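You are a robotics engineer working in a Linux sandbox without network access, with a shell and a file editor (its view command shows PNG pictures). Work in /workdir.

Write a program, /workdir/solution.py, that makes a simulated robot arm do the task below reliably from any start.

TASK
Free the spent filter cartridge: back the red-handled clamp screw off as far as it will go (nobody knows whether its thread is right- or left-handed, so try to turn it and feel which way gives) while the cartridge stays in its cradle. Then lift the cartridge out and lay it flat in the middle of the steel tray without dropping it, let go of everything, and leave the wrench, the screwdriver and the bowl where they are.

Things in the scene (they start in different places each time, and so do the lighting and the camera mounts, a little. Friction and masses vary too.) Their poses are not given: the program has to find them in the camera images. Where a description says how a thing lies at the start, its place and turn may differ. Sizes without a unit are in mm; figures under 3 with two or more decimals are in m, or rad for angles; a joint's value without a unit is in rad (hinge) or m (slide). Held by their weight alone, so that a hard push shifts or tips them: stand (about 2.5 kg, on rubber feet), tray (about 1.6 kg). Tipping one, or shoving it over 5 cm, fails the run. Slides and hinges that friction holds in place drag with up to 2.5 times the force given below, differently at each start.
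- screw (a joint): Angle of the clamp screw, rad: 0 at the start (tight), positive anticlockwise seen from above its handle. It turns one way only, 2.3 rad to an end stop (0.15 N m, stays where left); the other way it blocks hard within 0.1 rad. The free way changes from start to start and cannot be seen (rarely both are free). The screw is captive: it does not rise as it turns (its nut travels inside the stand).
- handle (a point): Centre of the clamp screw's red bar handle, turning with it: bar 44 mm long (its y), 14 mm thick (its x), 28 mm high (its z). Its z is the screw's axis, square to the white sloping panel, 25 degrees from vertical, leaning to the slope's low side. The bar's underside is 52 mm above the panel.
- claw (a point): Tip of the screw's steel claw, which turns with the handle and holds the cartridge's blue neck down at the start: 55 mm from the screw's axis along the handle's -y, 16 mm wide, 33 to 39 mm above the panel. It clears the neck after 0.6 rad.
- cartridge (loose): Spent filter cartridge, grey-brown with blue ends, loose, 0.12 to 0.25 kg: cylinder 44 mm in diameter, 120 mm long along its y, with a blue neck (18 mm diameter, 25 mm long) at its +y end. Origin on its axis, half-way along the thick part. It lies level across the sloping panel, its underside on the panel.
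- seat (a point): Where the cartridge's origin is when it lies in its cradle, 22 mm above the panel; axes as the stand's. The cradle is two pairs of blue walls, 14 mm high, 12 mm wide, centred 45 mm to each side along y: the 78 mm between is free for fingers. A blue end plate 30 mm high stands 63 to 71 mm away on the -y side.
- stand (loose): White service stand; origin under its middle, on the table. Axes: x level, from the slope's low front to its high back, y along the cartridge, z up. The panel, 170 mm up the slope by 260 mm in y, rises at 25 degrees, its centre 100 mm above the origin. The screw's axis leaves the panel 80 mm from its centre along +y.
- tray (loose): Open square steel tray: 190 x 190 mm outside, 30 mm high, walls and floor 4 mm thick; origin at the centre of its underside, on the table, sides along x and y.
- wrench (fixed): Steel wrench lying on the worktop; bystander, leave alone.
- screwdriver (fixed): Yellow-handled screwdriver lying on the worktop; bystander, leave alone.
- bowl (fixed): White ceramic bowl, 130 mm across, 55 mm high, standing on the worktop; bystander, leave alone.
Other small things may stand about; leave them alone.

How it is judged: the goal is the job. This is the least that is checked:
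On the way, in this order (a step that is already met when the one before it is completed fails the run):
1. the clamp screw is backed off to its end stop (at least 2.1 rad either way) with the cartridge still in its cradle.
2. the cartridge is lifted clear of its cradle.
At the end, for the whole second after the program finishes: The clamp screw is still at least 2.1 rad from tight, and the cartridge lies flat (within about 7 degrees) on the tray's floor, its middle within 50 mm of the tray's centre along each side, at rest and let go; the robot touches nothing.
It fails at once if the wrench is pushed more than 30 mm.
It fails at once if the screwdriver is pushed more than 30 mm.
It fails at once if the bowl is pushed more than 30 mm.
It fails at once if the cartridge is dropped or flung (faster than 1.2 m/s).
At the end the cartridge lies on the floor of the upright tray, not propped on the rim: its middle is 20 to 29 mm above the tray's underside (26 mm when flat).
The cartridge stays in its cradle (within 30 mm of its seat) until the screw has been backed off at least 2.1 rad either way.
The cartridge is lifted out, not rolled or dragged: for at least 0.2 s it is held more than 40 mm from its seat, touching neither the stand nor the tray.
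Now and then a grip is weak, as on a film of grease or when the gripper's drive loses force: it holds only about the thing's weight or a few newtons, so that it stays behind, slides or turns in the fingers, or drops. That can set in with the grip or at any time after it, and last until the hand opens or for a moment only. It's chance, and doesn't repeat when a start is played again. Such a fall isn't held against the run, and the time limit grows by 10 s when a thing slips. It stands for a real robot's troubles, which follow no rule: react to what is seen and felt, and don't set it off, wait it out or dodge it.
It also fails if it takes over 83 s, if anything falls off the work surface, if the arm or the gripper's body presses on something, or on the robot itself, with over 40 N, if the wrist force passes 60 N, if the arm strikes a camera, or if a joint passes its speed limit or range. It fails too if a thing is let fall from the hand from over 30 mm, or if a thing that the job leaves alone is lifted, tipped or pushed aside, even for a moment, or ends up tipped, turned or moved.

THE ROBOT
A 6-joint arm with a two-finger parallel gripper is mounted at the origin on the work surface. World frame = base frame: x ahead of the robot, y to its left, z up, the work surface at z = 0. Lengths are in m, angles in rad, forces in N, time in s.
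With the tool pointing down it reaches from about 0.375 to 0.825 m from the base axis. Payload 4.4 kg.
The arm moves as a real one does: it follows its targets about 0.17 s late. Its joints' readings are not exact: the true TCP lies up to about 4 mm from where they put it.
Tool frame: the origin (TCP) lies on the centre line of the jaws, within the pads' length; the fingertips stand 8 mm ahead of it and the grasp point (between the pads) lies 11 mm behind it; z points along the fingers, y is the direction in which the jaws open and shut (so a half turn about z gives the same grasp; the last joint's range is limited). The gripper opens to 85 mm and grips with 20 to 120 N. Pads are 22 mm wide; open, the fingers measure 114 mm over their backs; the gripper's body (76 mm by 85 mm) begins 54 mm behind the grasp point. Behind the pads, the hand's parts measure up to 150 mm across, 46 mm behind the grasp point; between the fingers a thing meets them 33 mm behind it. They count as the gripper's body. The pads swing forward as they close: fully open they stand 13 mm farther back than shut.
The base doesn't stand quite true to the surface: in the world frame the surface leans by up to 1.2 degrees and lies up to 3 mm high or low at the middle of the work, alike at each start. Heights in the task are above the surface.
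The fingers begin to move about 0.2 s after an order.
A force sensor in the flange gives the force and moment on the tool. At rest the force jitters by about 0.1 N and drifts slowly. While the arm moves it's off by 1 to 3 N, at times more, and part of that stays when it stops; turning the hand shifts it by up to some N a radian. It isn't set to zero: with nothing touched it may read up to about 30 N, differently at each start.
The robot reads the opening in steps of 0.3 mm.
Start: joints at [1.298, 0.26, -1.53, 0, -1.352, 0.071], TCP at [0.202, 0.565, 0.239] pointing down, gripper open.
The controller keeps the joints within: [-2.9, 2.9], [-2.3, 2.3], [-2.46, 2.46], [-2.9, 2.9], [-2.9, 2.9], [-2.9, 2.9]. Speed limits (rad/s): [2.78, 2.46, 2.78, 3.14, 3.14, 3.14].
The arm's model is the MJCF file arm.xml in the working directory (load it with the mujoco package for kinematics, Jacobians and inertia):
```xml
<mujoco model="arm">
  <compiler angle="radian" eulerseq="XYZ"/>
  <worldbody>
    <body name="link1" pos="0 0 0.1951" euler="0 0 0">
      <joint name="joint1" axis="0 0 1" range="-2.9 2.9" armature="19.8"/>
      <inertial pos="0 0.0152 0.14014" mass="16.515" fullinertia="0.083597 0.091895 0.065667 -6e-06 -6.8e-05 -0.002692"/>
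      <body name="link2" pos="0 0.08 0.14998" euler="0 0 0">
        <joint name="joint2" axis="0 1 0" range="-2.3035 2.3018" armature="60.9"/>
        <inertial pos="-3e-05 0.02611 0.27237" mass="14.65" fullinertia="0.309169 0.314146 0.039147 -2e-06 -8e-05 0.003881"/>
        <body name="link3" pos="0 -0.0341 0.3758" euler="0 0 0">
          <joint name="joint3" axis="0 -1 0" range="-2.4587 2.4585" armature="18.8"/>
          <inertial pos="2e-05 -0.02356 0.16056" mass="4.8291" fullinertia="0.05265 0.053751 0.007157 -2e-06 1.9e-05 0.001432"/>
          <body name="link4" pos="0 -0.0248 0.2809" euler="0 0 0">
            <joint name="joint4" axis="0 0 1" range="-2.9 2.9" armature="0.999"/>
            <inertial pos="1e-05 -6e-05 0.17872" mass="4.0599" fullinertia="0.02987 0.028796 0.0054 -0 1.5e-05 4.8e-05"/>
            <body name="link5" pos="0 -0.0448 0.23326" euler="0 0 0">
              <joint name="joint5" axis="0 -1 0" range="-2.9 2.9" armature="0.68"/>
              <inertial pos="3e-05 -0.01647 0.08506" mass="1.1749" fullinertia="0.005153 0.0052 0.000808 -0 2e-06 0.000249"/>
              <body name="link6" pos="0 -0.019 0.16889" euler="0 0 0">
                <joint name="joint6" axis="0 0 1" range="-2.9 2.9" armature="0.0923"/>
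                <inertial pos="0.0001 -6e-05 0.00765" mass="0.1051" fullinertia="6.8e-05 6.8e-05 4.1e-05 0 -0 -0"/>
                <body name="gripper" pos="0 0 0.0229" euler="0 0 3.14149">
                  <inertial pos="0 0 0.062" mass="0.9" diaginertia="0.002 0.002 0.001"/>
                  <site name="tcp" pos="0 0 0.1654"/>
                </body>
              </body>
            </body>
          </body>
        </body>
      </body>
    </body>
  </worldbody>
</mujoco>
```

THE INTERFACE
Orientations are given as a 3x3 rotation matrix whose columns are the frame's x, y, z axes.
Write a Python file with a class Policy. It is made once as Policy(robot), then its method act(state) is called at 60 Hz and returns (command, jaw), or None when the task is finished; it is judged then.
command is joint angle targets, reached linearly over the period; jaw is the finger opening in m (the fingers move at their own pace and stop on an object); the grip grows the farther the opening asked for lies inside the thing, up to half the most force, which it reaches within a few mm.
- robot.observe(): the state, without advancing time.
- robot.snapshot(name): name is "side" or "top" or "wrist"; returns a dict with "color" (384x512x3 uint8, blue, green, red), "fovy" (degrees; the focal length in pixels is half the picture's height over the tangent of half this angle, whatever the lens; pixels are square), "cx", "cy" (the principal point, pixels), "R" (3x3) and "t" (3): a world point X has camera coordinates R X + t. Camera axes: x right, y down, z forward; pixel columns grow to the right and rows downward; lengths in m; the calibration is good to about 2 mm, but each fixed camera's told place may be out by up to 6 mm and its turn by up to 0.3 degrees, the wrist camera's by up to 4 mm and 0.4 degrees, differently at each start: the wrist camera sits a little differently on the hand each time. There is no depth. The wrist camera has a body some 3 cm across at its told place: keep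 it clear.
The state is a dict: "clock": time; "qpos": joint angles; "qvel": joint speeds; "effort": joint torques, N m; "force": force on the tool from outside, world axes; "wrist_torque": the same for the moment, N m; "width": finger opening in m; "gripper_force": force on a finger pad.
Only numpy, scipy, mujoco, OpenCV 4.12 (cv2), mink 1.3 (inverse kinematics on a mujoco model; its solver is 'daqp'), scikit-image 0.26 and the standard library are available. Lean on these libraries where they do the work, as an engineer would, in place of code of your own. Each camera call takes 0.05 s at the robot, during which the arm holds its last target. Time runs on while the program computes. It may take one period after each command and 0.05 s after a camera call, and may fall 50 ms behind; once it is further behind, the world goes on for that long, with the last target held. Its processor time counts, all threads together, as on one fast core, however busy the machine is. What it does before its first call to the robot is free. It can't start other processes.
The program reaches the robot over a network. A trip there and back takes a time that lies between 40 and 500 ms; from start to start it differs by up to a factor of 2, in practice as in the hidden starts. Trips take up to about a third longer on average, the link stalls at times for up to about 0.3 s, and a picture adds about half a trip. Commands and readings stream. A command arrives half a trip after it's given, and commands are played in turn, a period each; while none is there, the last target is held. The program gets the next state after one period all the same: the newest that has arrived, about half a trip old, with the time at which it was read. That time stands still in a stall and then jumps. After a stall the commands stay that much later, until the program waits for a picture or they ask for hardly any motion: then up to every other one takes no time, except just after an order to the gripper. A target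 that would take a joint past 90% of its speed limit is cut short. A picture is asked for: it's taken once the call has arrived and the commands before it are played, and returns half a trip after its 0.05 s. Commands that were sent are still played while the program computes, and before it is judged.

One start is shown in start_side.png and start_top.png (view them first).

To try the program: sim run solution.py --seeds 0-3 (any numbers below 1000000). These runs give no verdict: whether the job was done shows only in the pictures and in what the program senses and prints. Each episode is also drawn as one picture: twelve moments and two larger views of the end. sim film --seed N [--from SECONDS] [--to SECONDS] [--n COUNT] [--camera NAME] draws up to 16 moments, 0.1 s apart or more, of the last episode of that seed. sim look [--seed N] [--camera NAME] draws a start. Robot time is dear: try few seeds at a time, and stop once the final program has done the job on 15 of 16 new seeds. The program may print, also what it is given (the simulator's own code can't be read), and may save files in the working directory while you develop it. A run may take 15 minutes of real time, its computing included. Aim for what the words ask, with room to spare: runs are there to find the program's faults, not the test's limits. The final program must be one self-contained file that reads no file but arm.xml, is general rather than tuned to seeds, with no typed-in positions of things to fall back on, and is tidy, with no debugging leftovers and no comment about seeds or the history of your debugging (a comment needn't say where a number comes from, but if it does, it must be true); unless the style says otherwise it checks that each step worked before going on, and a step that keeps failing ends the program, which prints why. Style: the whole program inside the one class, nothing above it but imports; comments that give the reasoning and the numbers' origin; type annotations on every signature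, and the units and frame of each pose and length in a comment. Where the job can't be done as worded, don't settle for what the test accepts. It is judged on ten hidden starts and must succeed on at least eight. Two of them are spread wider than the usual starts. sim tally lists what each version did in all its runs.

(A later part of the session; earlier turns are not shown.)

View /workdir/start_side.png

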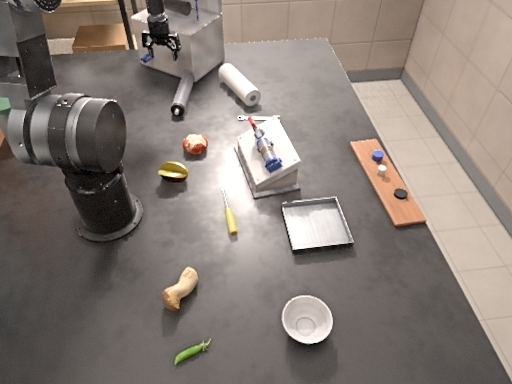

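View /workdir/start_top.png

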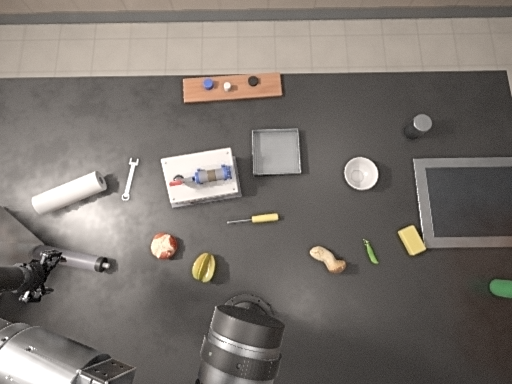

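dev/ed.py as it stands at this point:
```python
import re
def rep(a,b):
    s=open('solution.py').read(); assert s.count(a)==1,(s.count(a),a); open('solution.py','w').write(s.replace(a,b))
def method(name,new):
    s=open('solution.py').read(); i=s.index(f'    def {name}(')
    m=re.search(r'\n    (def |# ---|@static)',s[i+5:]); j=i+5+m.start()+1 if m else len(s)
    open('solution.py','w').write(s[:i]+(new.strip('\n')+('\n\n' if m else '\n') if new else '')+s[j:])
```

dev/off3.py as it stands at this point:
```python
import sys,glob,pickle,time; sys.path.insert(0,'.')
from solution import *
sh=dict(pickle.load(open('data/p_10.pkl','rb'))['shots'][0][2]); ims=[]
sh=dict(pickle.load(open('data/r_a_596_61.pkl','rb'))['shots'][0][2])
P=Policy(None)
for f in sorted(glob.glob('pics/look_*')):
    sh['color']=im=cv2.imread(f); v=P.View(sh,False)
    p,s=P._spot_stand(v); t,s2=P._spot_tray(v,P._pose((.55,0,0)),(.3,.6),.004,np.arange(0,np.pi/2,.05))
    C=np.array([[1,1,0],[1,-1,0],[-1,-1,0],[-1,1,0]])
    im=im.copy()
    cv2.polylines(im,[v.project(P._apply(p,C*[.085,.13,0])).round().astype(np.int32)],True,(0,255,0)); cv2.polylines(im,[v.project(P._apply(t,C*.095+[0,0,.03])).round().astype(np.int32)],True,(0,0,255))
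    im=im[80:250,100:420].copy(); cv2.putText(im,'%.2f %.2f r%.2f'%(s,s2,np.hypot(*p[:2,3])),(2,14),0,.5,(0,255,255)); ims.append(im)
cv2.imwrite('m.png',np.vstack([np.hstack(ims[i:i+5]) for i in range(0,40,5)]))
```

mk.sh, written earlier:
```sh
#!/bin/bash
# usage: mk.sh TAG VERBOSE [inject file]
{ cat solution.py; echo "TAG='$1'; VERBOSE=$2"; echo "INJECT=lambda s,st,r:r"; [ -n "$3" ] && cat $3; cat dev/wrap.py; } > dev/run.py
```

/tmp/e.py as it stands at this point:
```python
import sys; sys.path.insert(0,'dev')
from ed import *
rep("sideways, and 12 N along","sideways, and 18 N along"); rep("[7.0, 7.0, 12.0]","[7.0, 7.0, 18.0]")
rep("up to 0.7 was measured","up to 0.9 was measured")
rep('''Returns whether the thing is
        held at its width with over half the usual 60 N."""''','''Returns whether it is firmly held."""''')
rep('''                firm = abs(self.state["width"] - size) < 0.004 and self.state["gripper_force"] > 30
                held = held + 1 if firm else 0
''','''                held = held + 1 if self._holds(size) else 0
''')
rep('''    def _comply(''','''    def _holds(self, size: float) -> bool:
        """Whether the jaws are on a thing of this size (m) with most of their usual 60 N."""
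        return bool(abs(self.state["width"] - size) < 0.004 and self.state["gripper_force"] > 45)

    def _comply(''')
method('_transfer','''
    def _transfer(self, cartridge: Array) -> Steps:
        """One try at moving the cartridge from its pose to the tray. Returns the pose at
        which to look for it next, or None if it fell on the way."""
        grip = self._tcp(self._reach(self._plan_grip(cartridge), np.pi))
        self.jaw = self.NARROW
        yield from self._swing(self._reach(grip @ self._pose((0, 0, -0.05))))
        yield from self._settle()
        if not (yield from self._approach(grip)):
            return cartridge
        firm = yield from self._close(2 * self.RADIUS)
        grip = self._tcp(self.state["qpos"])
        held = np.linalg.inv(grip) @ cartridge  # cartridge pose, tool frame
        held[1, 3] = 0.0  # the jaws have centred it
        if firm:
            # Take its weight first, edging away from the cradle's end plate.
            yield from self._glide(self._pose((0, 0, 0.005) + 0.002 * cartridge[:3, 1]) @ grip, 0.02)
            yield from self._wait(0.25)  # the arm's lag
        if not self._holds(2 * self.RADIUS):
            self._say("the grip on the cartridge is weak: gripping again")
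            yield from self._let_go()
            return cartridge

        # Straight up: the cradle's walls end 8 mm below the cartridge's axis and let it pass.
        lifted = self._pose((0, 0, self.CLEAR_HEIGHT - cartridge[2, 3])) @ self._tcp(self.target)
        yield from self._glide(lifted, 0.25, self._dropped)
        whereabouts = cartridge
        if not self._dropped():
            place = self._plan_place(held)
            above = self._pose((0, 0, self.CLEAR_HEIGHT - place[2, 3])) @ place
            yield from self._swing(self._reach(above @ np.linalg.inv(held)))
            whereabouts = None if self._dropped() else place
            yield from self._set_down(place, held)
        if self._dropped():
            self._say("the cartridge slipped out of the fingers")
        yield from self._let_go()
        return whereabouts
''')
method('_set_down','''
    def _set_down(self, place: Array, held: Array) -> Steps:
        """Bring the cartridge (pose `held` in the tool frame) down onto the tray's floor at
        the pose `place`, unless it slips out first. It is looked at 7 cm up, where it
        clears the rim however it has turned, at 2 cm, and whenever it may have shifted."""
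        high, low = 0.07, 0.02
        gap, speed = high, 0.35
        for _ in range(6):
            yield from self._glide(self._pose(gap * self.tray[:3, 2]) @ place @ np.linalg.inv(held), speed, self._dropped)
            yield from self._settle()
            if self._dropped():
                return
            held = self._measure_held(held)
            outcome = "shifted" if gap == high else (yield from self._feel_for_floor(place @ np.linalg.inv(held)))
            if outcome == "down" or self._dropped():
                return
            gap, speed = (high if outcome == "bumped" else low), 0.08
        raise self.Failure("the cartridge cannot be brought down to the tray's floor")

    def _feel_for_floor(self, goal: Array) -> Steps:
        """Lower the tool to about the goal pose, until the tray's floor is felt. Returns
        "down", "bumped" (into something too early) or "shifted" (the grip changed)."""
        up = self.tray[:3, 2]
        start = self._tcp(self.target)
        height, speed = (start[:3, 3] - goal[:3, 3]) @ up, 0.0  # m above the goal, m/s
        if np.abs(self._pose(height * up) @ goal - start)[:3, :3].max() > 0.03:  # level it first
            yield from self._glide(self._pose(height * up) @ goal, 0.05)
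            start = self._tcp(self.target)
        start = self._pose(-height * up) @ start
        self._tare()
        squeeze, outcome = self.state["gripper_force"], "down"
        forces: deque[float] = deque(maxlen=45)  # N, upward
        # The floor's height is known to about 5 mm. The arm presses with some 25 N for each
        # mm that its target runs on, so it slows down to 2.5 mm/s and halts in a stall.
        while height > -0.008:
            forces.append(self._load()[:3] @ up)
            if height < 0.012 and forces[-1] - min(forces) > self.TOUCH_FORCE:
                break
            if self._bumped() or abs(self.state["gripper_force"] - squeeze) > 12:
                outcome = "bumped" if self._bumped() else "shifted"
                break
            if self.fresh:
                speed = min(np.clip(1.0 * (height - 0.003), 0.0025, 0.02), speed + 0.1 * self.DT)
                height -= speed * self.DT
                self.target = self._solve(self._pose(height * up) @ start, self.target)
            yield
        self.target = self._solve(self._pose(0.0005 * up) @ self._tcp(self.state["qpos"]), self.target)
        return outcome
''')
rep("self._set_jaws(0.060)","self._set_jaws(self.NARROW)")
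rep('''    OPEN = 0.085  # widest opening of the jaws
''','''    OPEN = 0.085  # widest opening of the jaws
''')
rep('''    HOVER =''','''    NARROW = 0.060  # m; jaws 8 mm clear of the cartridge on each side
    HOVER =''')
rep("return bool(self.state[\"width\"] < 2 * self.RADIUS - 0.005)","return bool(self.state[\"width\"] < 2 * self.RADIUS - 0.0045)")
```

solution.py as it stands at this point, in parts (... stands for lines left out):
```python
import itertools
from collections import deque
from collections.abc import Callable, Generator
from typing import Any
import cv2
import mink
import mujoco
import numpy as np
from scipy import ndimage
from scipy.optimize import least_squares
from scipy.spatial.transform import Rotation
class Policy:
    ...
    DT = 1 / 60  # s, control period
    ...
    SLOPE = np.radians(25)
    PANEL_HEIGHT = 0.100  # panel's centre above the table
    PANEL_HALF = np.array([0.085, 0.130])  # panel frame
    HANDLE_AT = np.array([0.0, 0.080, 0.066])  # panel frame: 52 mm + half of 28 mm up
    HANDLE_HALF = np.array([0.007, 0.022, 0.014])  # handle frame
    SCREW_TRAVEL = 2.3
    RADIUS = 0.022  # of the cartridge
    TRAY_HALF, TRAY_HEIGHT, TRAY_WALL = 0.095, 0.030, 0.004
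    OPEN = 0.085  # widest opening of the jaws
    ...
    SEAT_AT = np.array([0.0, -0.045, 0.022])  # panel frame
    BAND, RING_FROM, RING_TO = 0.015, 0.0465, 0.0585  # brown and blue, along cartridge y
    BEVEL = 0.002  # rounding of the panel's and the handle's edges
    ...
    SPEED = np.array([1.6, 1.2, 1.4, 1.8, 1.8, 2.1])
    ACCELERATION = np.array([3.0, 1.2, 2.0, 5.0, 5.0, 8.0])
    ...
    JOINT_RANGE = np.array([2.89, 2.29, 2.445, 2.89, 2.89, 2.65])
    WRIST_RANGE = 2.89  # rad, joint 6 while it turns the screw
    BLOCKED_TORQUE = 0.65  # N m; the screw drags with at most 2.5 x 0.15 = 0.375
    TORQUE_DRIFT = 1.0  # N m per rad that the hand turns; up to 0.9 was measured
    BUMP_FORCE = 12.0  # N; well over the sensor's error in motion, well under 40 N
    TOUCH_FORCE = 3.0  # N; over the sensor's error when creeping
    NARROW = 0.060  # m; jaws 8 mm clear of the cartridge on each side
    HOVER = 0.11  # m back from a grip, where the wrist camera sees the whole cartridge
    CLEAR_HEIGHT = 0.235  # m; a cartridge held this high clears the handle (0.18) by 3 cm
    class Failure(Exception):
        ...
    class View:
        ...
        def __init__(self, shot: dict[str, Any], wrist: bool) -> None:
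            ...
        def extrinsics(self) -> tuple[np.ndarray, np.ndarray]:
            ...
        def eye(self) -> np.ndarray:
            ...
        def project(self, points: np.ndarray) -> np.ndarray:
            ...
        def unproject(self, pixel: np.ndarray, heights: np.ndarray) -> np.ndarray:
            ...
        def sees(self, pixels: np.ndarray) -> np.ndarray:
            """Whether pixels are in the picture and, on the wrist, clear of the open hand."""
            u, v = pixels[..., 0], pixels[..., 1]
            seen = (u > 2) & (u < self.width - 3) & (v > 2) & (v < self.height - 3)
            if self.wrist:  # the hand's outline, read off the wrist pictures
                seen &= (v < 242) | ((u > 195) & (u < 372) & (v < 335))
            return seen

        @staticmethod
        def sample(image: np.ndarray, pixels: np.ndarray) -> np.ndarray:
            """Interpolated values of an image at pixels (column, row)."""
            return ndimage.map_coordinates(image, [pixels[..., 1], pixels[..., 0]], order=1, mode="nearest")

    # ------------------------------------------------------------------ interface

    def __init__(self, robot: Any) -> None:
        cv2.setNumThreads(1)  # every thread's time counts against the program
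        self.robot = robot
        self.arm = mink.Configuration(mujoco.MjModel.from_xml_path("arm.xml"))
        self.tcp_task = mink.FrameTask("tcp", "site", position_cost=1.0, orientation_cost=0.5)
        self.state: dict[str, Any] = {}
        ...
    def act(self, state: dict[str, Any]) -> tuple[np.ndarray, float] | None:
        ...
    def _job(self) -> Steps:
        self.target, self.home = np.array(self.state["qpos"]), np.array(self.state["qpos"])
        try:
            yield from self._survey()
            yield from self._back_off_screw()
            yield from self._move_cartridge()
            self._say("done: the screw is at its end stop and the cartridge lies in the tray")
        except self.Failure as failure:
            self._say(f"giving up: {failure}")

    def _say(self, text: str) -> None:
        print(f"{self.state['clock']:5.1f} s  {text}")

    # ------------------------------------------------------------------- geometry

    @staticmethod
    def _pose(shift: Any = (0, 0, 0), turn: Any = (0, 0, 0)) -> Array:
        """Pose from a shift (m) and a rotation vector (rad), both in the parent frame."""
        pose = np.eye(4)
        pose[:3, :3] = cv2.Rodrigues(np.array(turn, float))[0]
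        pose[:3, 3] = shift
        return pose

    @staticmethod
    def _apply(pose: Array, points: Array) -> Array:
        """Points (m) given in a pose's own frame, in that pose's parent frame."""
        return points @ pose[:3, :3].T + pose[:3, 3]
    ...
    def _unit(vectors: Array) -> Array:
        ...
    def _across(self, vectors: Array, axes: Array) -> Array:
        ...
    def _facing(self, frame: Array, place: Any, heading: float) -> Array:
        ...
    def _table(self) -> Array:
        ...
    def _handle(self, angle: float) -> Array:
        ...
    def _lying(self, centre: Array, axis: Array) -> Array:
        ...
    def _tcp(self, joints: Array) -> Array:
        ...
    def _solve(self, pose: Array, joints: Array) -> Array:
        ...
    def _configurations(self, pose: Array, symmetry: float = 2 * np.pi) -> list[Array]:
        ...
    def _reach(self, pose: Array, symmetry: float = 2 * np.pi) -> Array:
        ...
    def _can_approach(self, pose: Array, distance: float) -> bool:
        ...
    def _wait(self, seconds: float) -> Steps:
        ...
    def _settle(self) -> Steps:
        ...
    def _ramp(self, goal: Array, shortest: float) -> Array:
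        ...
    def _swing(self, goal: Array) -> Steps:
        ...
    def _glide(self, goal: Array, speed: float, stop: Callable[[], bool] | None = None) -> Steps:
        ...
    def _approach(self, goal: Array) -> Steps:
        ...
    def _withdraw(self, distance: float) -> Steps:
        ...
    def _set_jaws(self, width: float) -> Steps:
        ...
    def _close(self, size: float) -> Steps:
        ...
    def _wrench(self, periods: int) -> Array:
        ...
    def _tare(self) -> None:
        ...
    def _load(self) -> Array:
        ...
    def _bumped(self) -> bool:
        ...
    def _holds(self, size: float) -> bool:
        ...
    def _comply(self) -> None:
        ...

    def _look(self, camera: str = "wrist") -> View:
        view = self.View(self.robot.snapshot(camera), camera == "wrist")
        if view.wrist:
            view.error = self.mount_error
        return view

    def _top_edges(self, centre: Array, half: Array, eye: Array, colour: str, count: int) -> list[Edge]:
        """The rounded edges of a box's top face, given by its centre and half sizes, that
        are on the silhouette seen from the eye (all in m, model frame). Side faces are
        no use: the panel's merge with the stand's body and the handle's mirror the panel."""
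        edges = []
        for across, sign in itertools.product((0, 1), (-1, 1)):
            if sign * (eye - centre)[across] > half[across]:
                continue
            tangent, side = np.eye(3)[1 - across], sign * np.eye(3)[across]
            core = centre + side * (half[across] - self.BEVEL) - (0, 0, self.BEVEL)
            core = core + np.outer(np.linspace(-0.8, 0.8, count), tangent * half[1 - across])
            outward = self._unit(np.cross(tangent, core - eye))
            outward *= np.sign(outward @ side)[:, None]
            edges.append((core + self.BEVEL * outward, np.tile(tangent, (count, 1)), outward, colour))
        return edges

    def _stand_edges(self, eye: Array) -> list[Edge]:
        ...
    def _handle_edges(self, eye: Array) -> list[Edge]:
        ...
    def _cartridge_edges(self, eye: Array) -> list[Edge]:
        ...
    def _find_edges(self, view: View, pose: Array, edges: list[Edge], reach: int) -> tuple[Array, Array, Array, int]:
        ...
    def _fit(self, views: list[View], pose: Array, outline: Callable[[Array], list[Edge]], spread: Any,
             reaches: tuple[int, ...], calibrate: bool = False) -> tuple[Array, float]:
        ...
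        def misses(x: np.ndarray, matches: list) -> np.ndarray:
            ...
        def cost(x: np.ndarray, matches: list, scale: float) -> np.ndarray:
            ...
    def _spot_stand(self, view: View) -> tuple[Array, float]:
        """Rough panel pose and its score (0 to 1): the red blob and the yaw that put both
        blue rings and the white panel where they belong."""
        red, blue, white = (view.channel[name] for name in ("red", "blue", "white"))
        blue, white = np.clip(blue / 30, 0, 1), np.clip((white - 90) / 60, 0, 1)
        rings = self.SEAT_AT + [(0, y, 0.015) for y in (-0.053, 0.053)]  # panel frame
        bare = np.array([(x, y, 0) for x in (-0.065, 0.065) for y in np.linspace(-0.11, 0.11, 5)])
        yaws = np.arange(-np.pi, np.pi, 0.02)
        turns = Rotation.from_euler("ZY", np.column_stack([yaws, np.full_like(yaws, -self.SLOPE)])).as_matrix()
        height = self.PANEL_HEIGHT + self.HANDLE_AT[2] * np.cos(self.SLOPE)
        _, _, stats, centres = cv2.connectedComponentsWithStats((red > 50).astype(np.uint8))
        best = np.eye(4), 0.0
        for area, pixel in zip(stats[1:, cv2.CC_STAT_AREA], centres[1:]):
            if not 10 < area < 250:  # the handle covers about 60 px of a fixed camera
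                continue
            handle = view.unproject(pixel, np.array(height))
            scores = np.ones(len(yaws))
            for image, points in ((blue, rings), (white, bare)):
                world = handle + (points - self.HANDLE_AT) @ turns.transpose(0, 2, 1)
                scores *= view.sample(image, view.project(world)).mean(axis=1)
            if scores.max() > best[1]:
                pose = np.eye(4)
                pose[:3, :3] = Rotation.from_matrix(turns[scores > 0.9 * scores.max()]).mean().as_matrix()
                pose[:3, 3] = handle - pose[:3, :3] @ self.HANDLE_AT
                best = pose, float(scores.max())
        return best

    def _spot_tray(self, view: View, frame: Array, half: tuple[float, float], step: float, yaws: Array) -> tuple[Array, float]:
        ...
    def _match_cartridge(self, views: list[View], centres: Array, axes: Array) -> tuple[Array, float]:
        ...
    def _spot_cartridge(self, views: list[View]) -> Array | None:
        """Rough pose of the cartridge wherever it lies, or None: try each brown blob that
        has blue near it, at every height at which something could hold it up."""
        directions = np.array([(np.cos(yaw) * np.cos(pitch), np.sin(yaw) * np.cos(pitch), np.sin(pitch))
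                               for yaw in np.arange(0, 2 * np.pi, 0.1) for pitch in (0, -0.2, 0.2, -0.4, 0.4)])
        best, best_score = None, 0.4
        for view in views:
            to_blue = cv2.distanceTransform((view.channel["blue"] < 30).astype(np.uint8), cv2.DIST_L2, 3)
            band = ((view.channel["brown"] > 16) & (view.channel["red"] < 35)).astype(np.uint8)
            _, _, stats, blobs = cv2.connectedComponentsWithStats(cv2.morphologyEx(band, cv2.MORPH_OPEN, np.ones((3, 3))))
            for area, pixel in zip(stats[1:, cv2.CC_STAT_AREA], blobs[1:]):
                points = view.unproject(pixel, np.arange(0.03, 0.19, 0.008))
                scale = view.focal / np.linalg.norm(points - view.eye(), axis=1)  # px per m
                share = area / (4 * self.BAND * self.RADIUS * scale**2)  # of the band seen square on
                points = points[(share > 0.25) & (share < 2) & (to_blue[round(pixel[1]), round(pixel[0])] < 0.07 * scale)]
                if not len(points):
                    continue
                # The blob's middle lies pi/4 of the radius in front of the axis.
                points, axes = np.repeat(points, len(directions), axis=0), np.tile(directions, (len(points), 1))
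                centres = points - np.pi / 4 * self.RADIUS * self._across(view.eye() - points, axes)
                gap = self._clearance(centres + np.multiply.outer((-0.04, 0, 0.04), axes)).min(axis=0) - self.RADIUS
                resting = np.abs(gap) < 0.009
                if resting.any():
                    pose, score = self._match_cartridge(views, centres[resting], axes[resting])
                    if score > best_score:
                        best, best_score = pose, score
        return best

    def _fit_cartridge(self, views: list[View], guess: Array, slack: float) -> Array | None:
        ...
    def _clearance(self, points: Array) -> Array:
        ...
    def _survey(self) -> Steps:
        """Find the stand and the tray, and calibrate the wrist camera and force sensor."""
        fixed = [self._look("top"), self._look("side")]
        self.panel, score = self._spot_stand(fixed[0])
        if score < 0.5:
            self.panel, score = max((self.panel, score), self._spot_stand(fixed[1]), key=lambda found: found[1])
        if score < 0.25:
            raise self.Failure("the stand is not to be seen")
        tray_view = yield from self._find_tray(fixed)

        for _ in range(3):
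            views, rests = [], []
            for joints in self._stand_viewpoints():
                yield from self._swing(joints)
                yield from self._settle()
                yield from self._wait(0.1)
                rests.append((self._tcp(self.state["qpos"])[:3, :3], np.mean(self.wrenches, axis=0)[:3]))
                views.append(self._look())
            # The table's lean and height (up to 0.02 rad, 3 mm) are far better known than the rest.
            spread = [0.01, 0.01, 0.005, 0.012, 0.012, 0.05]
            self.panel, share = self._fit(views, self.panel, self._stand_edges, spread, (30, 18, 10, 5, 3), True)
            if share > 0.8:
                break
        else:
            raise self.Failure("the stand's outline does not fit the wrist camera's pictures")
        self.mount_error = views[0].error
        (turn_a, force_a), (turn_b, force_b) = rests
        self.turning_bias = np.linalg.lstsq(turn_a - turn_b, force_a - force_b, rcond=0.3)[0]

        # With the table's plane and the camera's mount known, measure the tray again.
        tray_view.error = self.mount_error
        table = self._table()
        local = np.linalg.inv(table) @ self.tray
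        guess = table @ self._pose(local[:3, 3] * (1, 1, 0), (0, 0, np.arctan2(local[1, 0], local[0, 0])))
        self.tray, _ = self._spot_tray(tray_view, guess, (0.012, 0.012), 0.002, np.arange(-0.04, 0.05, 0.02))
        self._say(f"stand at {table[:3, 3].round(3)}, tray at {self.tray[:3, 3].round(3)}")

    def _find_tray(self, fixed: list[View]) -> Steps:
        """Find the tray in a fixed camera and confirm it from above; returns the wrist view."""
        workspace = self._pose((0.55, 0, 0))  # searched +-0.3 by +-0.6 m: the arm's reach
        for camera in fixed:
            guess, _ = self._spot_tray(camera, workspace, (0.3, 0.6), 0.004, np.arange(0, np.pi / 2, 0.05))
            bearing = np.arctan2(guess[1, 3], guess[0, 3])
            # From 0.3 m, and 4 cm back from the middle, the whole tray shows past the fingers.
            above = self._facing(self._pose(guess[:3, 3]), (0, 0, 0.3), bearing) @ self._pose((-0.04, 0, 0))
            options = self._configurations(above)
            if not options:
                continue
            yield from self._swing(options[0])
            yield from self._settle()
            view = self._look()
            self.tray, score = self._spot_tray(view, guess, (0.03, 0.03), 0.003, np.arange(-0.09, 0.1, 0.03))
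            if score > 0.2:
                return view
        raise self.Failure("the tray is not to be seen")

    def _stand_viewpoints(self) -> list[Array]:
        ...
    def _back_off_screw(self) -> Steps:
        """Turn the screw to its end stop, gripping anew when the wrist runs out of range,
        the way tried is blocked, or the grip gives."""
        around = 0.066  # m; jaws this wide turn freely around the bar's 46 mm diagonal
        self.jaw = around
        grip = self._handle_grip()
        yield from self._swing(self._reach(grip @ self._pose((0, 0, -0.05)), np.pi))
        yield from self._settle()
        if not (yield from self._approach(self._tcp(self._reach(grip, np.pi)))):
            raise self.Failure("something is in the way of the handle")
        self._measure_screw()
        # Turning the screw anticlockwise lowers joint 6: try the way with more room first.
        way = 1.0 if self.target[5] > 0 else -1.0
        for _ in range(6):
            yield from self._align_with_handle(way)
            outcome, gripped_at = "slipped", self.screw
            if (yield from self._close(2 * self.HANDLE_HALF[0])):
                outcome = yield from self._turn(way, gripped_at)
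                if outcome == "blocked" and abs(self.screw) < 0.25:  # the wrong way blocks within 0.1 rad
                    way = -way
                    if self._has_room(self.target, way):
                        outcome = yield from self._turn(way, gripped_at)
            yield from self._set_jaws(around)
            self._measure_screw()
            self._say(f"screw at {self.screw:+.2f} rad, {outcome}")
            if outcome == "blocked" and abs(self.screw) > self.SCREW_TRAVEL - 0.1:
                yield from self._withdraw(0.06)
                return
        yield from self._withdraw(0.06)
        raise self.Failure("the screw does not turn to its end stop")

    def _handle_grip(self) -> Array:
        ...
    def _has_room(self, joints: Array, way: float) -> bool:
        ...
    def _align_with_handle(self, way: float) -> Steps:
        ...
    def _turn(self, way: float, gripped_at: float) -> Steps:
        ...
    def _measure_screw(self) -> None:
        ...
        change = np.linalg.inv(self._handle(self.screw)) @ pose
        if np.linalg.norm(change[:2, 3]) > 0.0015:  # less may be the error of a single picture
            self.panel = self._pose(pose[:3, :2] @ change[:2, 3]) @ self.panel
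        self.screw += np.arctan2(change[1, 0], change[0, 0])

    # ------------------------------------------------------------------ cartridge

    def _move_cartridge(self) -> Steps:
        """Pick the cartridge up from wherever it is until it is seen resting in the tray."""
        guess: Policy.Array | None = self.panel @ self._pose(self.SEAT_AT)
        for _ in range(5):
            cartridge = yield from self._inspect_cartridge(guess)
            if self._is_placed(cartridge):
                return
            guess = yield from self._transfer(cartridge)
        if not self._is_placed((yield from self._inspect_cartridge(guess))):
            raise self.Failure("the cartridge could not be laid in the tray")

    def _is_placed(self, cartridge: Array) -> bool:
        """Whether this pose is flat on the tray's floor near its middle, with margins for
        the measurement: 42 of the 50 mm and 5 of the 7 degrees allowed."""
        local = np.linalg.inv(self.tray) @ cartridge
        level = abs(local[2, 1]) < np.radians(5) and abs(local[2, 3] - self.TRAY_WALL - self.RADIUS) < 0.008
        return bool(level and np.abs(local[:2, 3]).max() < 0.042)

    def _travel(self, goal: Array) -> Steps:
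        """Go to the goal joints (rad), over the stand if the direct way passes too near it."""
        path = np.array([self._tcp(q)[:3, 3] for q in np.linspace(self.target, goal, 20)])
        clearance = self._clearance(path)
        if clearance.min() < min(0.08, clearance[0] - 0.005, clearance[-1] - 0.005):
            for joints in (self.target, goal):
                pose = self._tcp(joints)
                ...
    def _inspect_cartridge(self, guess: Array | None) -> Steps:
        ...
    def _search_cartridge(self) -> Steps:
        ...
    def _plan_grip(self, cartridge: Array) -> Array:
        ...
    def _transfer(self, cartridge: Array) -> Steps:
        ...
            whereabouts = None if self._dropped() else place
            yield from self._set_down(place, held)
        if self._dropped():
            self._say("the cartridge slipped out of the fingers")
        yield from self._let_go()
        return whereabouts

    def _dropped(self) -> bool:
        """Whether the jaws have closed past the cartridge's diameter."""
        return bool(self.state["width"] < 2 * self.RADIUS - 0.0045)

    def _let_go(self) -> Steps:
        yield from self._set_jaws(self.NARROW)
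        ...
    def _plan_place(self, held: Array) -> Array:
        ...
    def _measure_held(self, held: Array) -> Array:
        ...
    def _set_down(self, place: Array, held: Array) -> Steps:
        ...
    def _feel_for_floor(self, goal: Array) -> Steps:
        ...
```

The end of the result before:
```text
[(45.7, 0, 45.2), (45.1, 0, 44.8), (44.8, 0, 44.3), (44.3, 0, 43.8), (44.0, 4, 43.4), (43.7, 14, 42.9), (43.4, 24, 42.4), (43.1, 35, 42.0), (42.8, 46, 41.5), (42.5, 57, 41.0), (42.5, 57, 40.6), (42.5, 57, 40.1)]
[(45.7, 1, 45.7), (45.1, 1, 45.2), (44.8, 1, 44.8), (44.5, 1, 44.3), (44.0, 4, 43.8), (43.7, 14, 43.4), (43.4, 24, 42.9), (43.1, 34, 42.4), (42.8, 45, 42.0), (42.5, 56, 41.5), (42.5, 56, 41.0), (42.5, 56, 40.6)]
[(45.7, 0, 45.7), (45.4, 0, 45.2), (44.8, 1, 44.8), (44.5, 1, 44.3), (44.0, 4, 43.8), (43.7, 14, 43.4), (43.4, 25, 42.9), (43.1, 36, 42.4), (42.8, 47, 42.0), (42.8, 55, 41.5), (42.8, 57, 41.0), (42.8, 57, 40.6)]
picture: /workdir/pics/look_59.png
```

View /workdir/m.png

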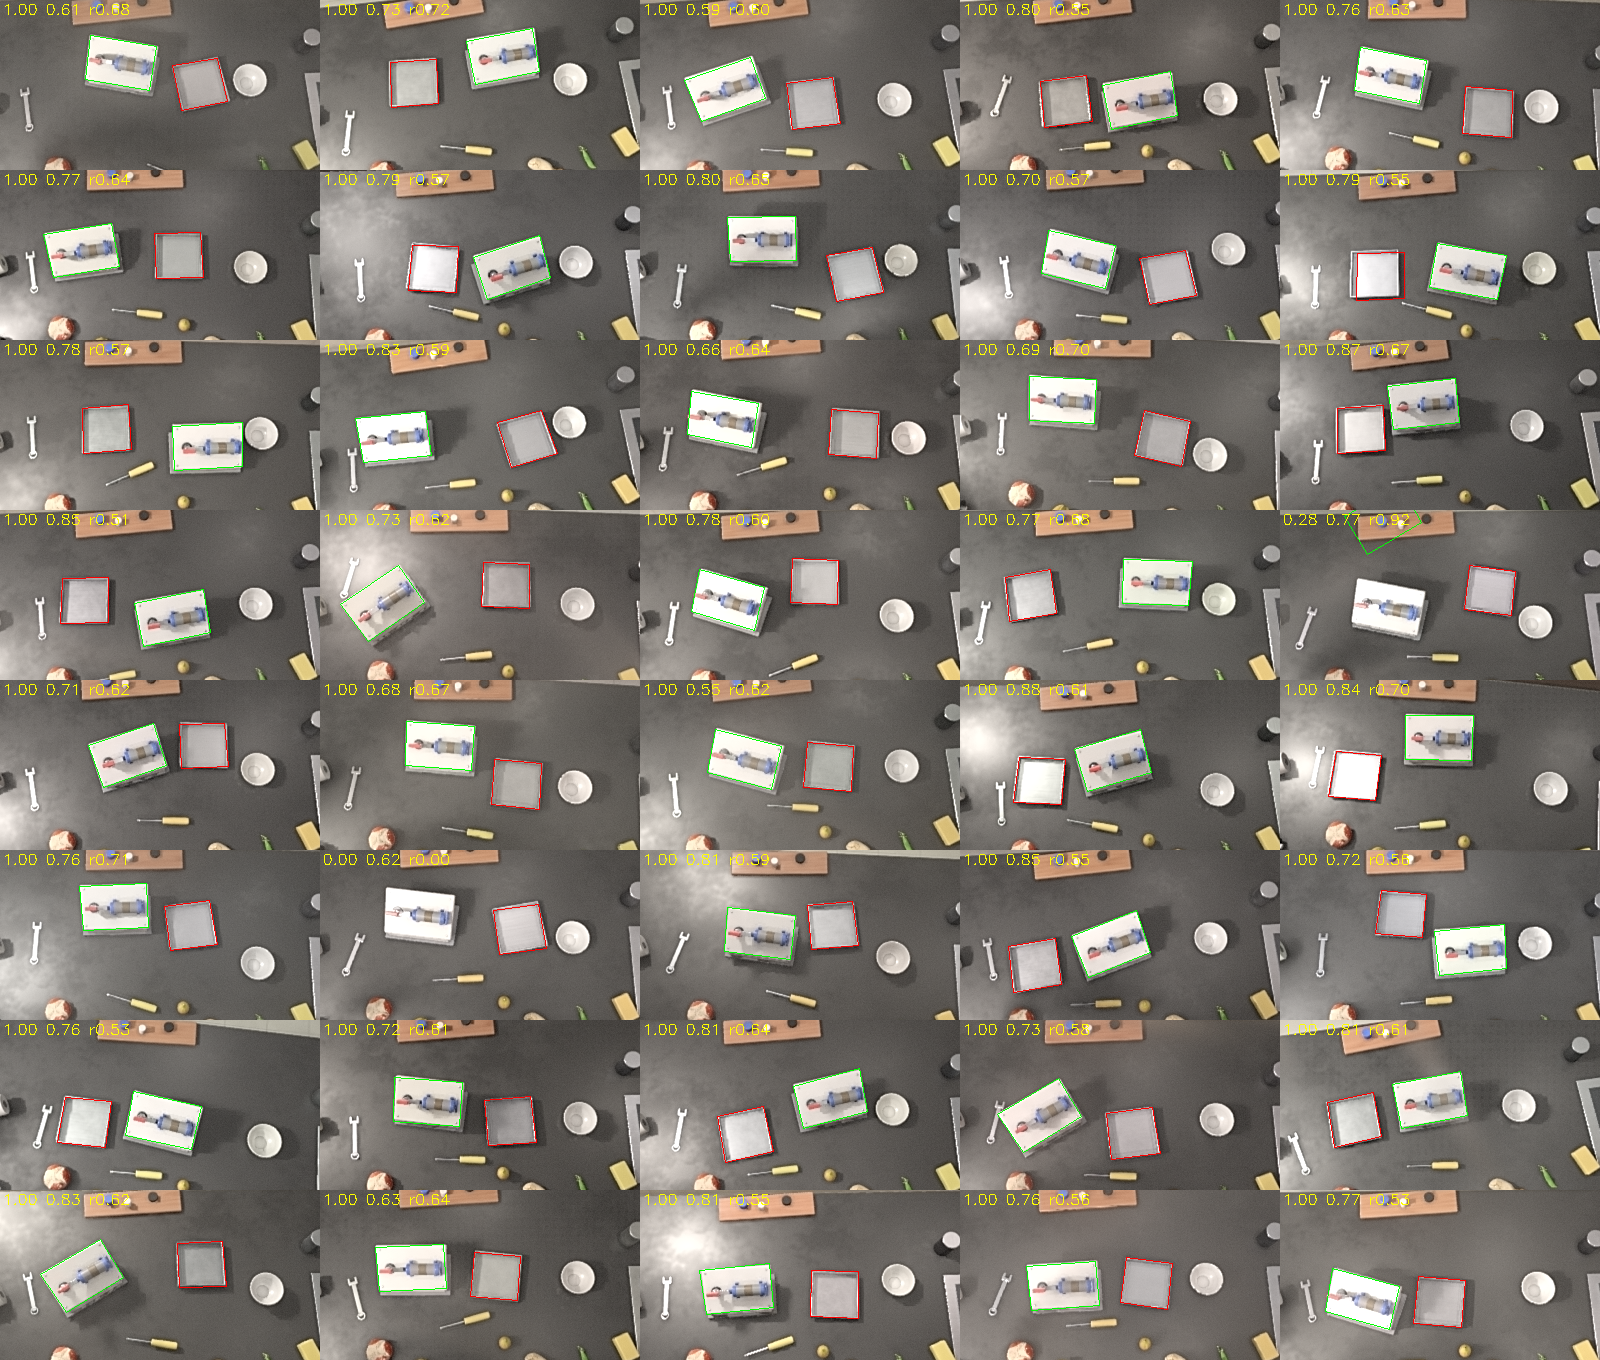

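```bash
cd /workdir; cat > /tmp/e.py <<'E'
import sys; sys.path.insert(0,'dev')
from ed import *
rep('''        _, _, stats, centres = cv2.connectedComponentsWithStats((red > 50).astype(np.uint8))
        best = np.eye(4), 0.0
        for area, pixel in zip(stats[1:, cv2.CC_STAT_AREA], centres[1:]):
            if not 10 < area < 250:  # the handle covers about 60 px of a fixed camera
                continue
''','''        near_blue = cv2.dilate(blue, np.ones((71, 71))) > 0.9  # the nearer ring is some 25 px away
        best = np.eye(4), 0.0
        # The lower threshold is for a handle paled by glare.
        for area, pixel in self._blobs(red > 50) + self._blobs(red > 20):
            # The handle covers about 60 px of a fixed camera.
            if not (8 < area < 250 and near_blue[round(pixel[1]), round(pixel[0])]):
                continue
''')
rep('''            _, _, stats, blobs = cv2.connectedComponentsWithStats(cv2.morphologyEx(band, cv2.MORPH_OPEN, np.ones((3, 3))))
            for area, pixel in zip(stats[1:, cv2.CC_STAT_AREA], blobs[1:]):
''','''            for area, pixel in self._blobs(cv2.morphologyEx(band, cv2.MORPH_OPEN, np.ones((3, 3)))):
''')
rep('''    def _top_edges(''','''    @staticmethod
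    def _blobs(mask: Array) -> list[tuple[int, Array]]:
        """Area (px) and centre (column, row) of each patch of a mask."""
        _, _, stats, centres = cv2.connectedComponentsWithStats(mask.astype(np.uint8))
        return list(zip(stats[1:, cv2.CC_STAT_AREA], centres[1:]))

    def _top_edges(''')
rep('''        if score < 0.5:
            self.panel, score = max((self.panel, score), self._spot_stand(fixed[1]), key=lambda found: found[1])
        if score < 0.25:
''','''        if score < 0.8:
            self.panel, score = max((self.panel, score), self._spot_stand(fixed[1]), key=lambda found: found[1])
        if score < 0.35:
''')
rep("            if score > 0.2:","            if score > 0.4:")
method('_close','''
    def _close(self, size: float, bite: float) -> Steps:
        """Close on a thing of a size (m) to `bite` m inside it. The last 8 mm go slowly, and
        pause while one pad pushes alone, so that the hand can centre itself."""
        yield from self._set_jaws(size + 0.008)
        self._tare()
        deadline = self.state["clock"] + 3.5
        while self.state["clock"] < deadline:
            if self.fresh:
                if self.jaw > size - bite and abs(self._load()[:3] @ self._tcp(self.target)[:3, 1]) < self.BUMP_FORCE:
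                    self.jaw = max(self.jaw - 0.014 * self.DT, size - bite)
                    if self.jaw == size - bite:
                        deadline = self.state["clock"] + 0.35  # the fingers' lag
                self._comply()
            yield
''')
method('_holds','''
    def _await_hold(self, size: float) -> Steps:
        """Whether the jaws, given up to 0.6 s to tighten, hold a thing of this size (m)
        firmly. A sound grip reads 56 to 62 N; weak ones were seen to read 50 N and less."""
        deadline = self.state["clock"] + 0.6
        while not (abs(self.state["width"] - size) < 0.004 and self.state["gripper_force"] > 53):
            if self.state["clock"] > deadline:
                return False
            yield
        return True
''')
rep('''            if (yield from self._close(2 * self.HANDLE_HALF[0])):
''','''            yield from self._close(2 * self.HANDLE_HALF[0], self.FULL_BITE)
            if abs(self.state["width"] - 2 * self.HANDLE_HALF[0]) < 0.004:
''')
rep('''    NARROW =''','''    LIGHT_BITE, FULL_BITE = 0.0012, 0.006  # m inside a thing; measured to give about 20 and 60 N
    NARROW =''')
rep('''        firm = yield from self._close(2 * self.RADIUS)
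        grip = self._tcp(self.state["qpos"])
        held = np.linalg.inv(grip) @ cartridge  # cartridge pose, tool frame
        held[1, 3] = 0.0  # the jaws have centred it
        if firm:
            # Take its weight first, edging away from the cradle's end plate.
            yield from self._glide(self._pose((0, 0, 0.005) + 0.002 * cartridge[:3, 1]) @ grip, 0.02)
            yield from self._wait(0.25)  # the arm's lag
        if not self._holds(2 * self.RADIUS):
            self._say("the grip on the cartridge is weak: gripping again")
            yield from self._let_go()
            return cartridge
''','''        if not (yield from self._take_up(cartridge, grip)):
            yield from self._let_go()
            return cartridge
        held = np.linalg.inv(grip) @ cartridge  # cartridge pose, tool frame
''')
rep('''    def _dropped(''','''    def _take_up(self, cartridge: Array, grip: Array) -> Steps:
        """With the tool at the grip pose, take the cartridge (a pose) just off its support,
        gripping again if the grip feels weak. Returns whether it is held."""
        for attempt in range(3):
            if attempt:
                self._say("the grip on the cartridge is weak: gripping again")
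                yield from self._set_jaws(self.NARROW)
                yield from self._glide(grip, 0.02)
                yield from self._settle()
            # The pads swing forward as they squeeze and would press it on its support with
            # up to 40 N: tighten only after lifting it 5 mm, away from the cradle's end plate.
            yield from self._close(2 * self.RADIUS, self.LIGHT_BITE)
            yield from self._glide(self._pose((0, 0, 0.005) + 0.002 * cartridge[:3, 1]) @ grip, 0.02)
            self.jaw = 2 * self.RADIUS - self.FULL_BITE
            if (yield from self._await_hold(2 * self.RADIUS)):
                return True
            if self._dropped():
                break
        return False

    def _dropped(''')
method('_move_cartridge','''
    def _move_cartridge(self) -> Steps:
        """Pick the cartridge up from wherever it is until it is seen resting in the tray."""
        cartridge = yield from self._inspect_cartridge(self.panel @ self._pose(self.SEAT_AT))
        for _ in range(4):
            whereabouts = yield from self._transfer(cartridge)
            cartridge = yield from self._inspect_cartridge(whereabouts)
            if self._is_placed(cartridge):
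                return
        raise self.Failure("the cartridge could not be laid in the tray")
''')
method('_is_placed','''
    def _is_placed(self, cartridge: Array) -> bool:
        """Whether this pose is flat on the tray's floor and in its middle: within half the
        50 mm allowed, or, once another try (about 22 s) no longer fits in the 83 s, within
        those 50 mm less the error of measurement."""
        local = np.linalg.inv(self.tray) @ cartridge
        flat = abs(local[2, 1]) < np.radians(5) and abs(local[2, 3] - self.TRAY_WALL - self.RADIUS) < 0.008
        return bool(flat and np.abs(local[:2, 3]).max() < (0.025 if self.state["clock"] < 58 else 0.045))
''')
E
python /tmp/e.py; python dev/off3.py; python -c "
import cv2,numpy as np
m=cv2.imread('m.png');a=np.hstack([m[510:680,1280:],m[850:1020,320:640],m[:170,:320]]);cv2.imwrite('m.png',cv2.resize(a,None,fx=2,fy=2))"; dev/mk.sh f 1; for s in 119 126 100; do sim run dev/run.py --seeds $s; done
```

View /workdir/m.png

```text
seed 119: ran (46.3 s, 0.82 s of it while the program computed)
  peaks (forces smoothed over 0.04 s; joint_speed as a share of its limit): {'wrist_N': 25.11, 'joint_speed': 0.66}
  printed:
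          tray [ 0.642 -0.292  0.   ] 0.72
          tray [ 0.6363 -0.2989  0.    ] 0.87
          fit _stand_edges share 0.94 [  0.4 -10.8   3.5] [ 0.005 -0.003 -0.017] [ 0.4  3.6  0.4 -3.9  1.6  0.6]
          tray [ 0.6422 -0.3002 -0.0008] 0.84
      9.5 s  stand at [0.558 0.108 0.003], tray at [ 0.642 -0.3   -0.001]
          fit _handle_edges share 1.00 [ 0.1 -0.5  0.1] [0.    0.    0.002] 
          fit _handle_edges share 1.00 [-0.9 -0.3  0. ] [-0.    -0.    -0.007] 
     23.4 s  screw at +2.31 rad, blocked
          fit _cartridge_edges share 0.79 [-0.1 -0.7 -2.1] [ 0.006  0.    -0.004] 
          fit _cartridge_edges share 0.77 [ 0.2 -0.2 -0.2] [-0.006  0.    -0.004] 
          fit _cartridge_edges share 0.73 [ 0.4 -1.1 -0.7] [ 0.006 -0.     0.004] 
          held [-1.1  0.  -8.2] [ 1.     0.    -0.007] 
          fit _cartridge_edges share 0.71 [0.2 0.5 0.4] [ 0.006 -0.     0.004] 
          held [-0.6  0.  -8.5] [ 1.     0.    -0.014] 
          floor down [ 0.5  0.3 -1.1] F [-0.9  0.7  4.3]
          fit _cartridge_edges share 0.98 [ 0.7 -0.1 -2.5] [-0.001  0.    -0.005] 
          fit _cartridge_edges share 0.98 [ 0.  -0.1 -0.1] [-0.001 -0.    -0.   ] 
          in tray [-3.5  4.2 25.9] tilt -0.3 True
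     44.8 s  done: the screw is at its end stop and the cartridge lies in the tray
        data/r_f_557_107.pkl
seed 119 drawn, picture: /workdir/pics/film_26_119.png
1 run
seed 126: ran (50.58 s, 0.4 s of it while the program computed)
  peaks (forces smoothed over 0.04 s; joint_speed as a share of its limit): {'wrist_N': 16.88, 'joint_speed': 0.66}
  printed:
          tray [ 0.622 -0.24   0.   ] 0.73
          tray [ 0.6203 -0.2423  0.    ] 0.89
          fit _stand_edges share 0.92 [-1.4 -4.8  4.1] [ 0.007 -0.005 -0.013] [-1.9  1.2 -0.3  3.1  2.   1.1]
          tray [ 0.6184 -0.2426 -0.0015] 0.87
      8.9 s  stand at [0.651 0.15  0.003], tray at [ 0.618 -0.243 -0.002]
          fit _handle_edges share 0.97 [ 0.4 -0.2  0. ] [0.    0.    0.001] 
          fit _handle_edges share 1.00 [ 0.4 -0.2  0.1] [0.    0.    0.022] 
     16.1 s  screw at -0.09 rad, blocked
          fit _handle_edges share 0.97 [ 0.1 -0.1 -0. ] [ 0.     0.    -0.016] 
     28.6 s  screw at +2.30 rad, blocked
          fit _cartridge_edges share 0.82 [-1.3 -0.6 -1.9] [ 0.001 -0.     0.004] 
          fit _cartridge_edges share 0.82 [-0.1 -0.2 -0.7] [-0.005 -0.     0.004] 
          fit _cartridge_edges share 0.71 [ 0.  -1.2 -0.4] [-0.011  0.    -0.005] 
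          held [-1.2 -0.  -8.6] [1.    0.    0.012] 
          fit _cartridge_edges share 0.59 [-0.   0.1 -0.1] [ 0.001  0.    -0.003] 
          held [-1.1 -0.  -8.6] [1.    0.    0.012] 
          floor down [-0.  -0.4 -1.5] F [0.9 1.  3.7]
          fit _cartridge_edges share 0.88 [ 0.9  0.  -3.1] [-0.004  0.    -0.005] 
          fit _cartridge_edges share 0.86 [ 0.  -0.1 -0.2] [-0.002  0.    -0.001] 
          in tray [-4.1 -3.3 25.5] tilt -0.4 True
     49.0 s  done: the screw is at its end stop and the cartridge lies in the tray
        data/r_f_650_149.pkl
seed 126 drawn, picture: /workdir/pics/film_27_126.png
1 run
seed 100: ran (41.44 s, 0.82 s of it while the program computed)
  peaks (forces smoothed over 0.04 s; joint_speed as a share of its limit): {'wrist_N': 15.98, 'joint_speed': 0.66}
  printed:
          tray [ 0.598 -0.264  0.   ] 0.75
          tray [ 0.595  -0.2574  0.    ] 0.92
          fit _stand_edges share 0.94 [0.6 4.4 2.2] [ 0.013 -0.003 -0.006] [-0.9  2.4  0.3 -0.3  1.3  0.7]
          tray [ 0.5992 -0.2587 -0.0024] 0.86
      9.0 s  stand at [0.675 0.049 0.002], tray at [ 0.599 -0.259 -0.002]
          fit _handle_edges share 0.97 [ 0.2 -0.5  0.1] [0.    0.    0.001] 
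          fit _handle_edges share 0.97 [-0.5  0.  -0. ] [0.    0.    0.013] 
     21.2 s  screw at -2.30 rad, blocked
          fit _cartridge_edges share 0.76 [-0.9  0.9 -1. ] [-0.002  0.    -0.001] 
          fit _cartridge_edges share 0.81 [-0.1  0.  -0.1] [ 0.001  0.    -0.002] 
          fit _cartridge_edges share 0.65 [-0.4 -0.5 -0.7] [-0.017  0.    -0.002] 
          held [ 0.5  0.  -8.5] [-1.    -0.     0.017] 
          fit _cartridge_edges share 0.65 [-0.2  0.2  0.7] [ 0.     0.    -0.003] 
          held [ 0.3 -0.  -9.3] [-1.    -0.     0.018] 
          floor down [0.  0.2 1.5] F [-0.8  0.2  3. ]
          fit _cartridge_edges share 0.88 [-0.6  0.3 -0.7] [-0.008  0.    -0.007] 
          fit _cartridge_edges share 0.89 [ 0.1 -0.2  0.1] [-0.002  0.    -0.   ] 
          in tray [-4.7 -3.6 26. ] tilt -0.7 True
     39.9 s  done: the screw is at its end stop and the cartridge lies in the tray
        data/r_f_674_48.pkl
seed 100 drawn, picture: /workdir/pics/film_28_100.png
1 run
```

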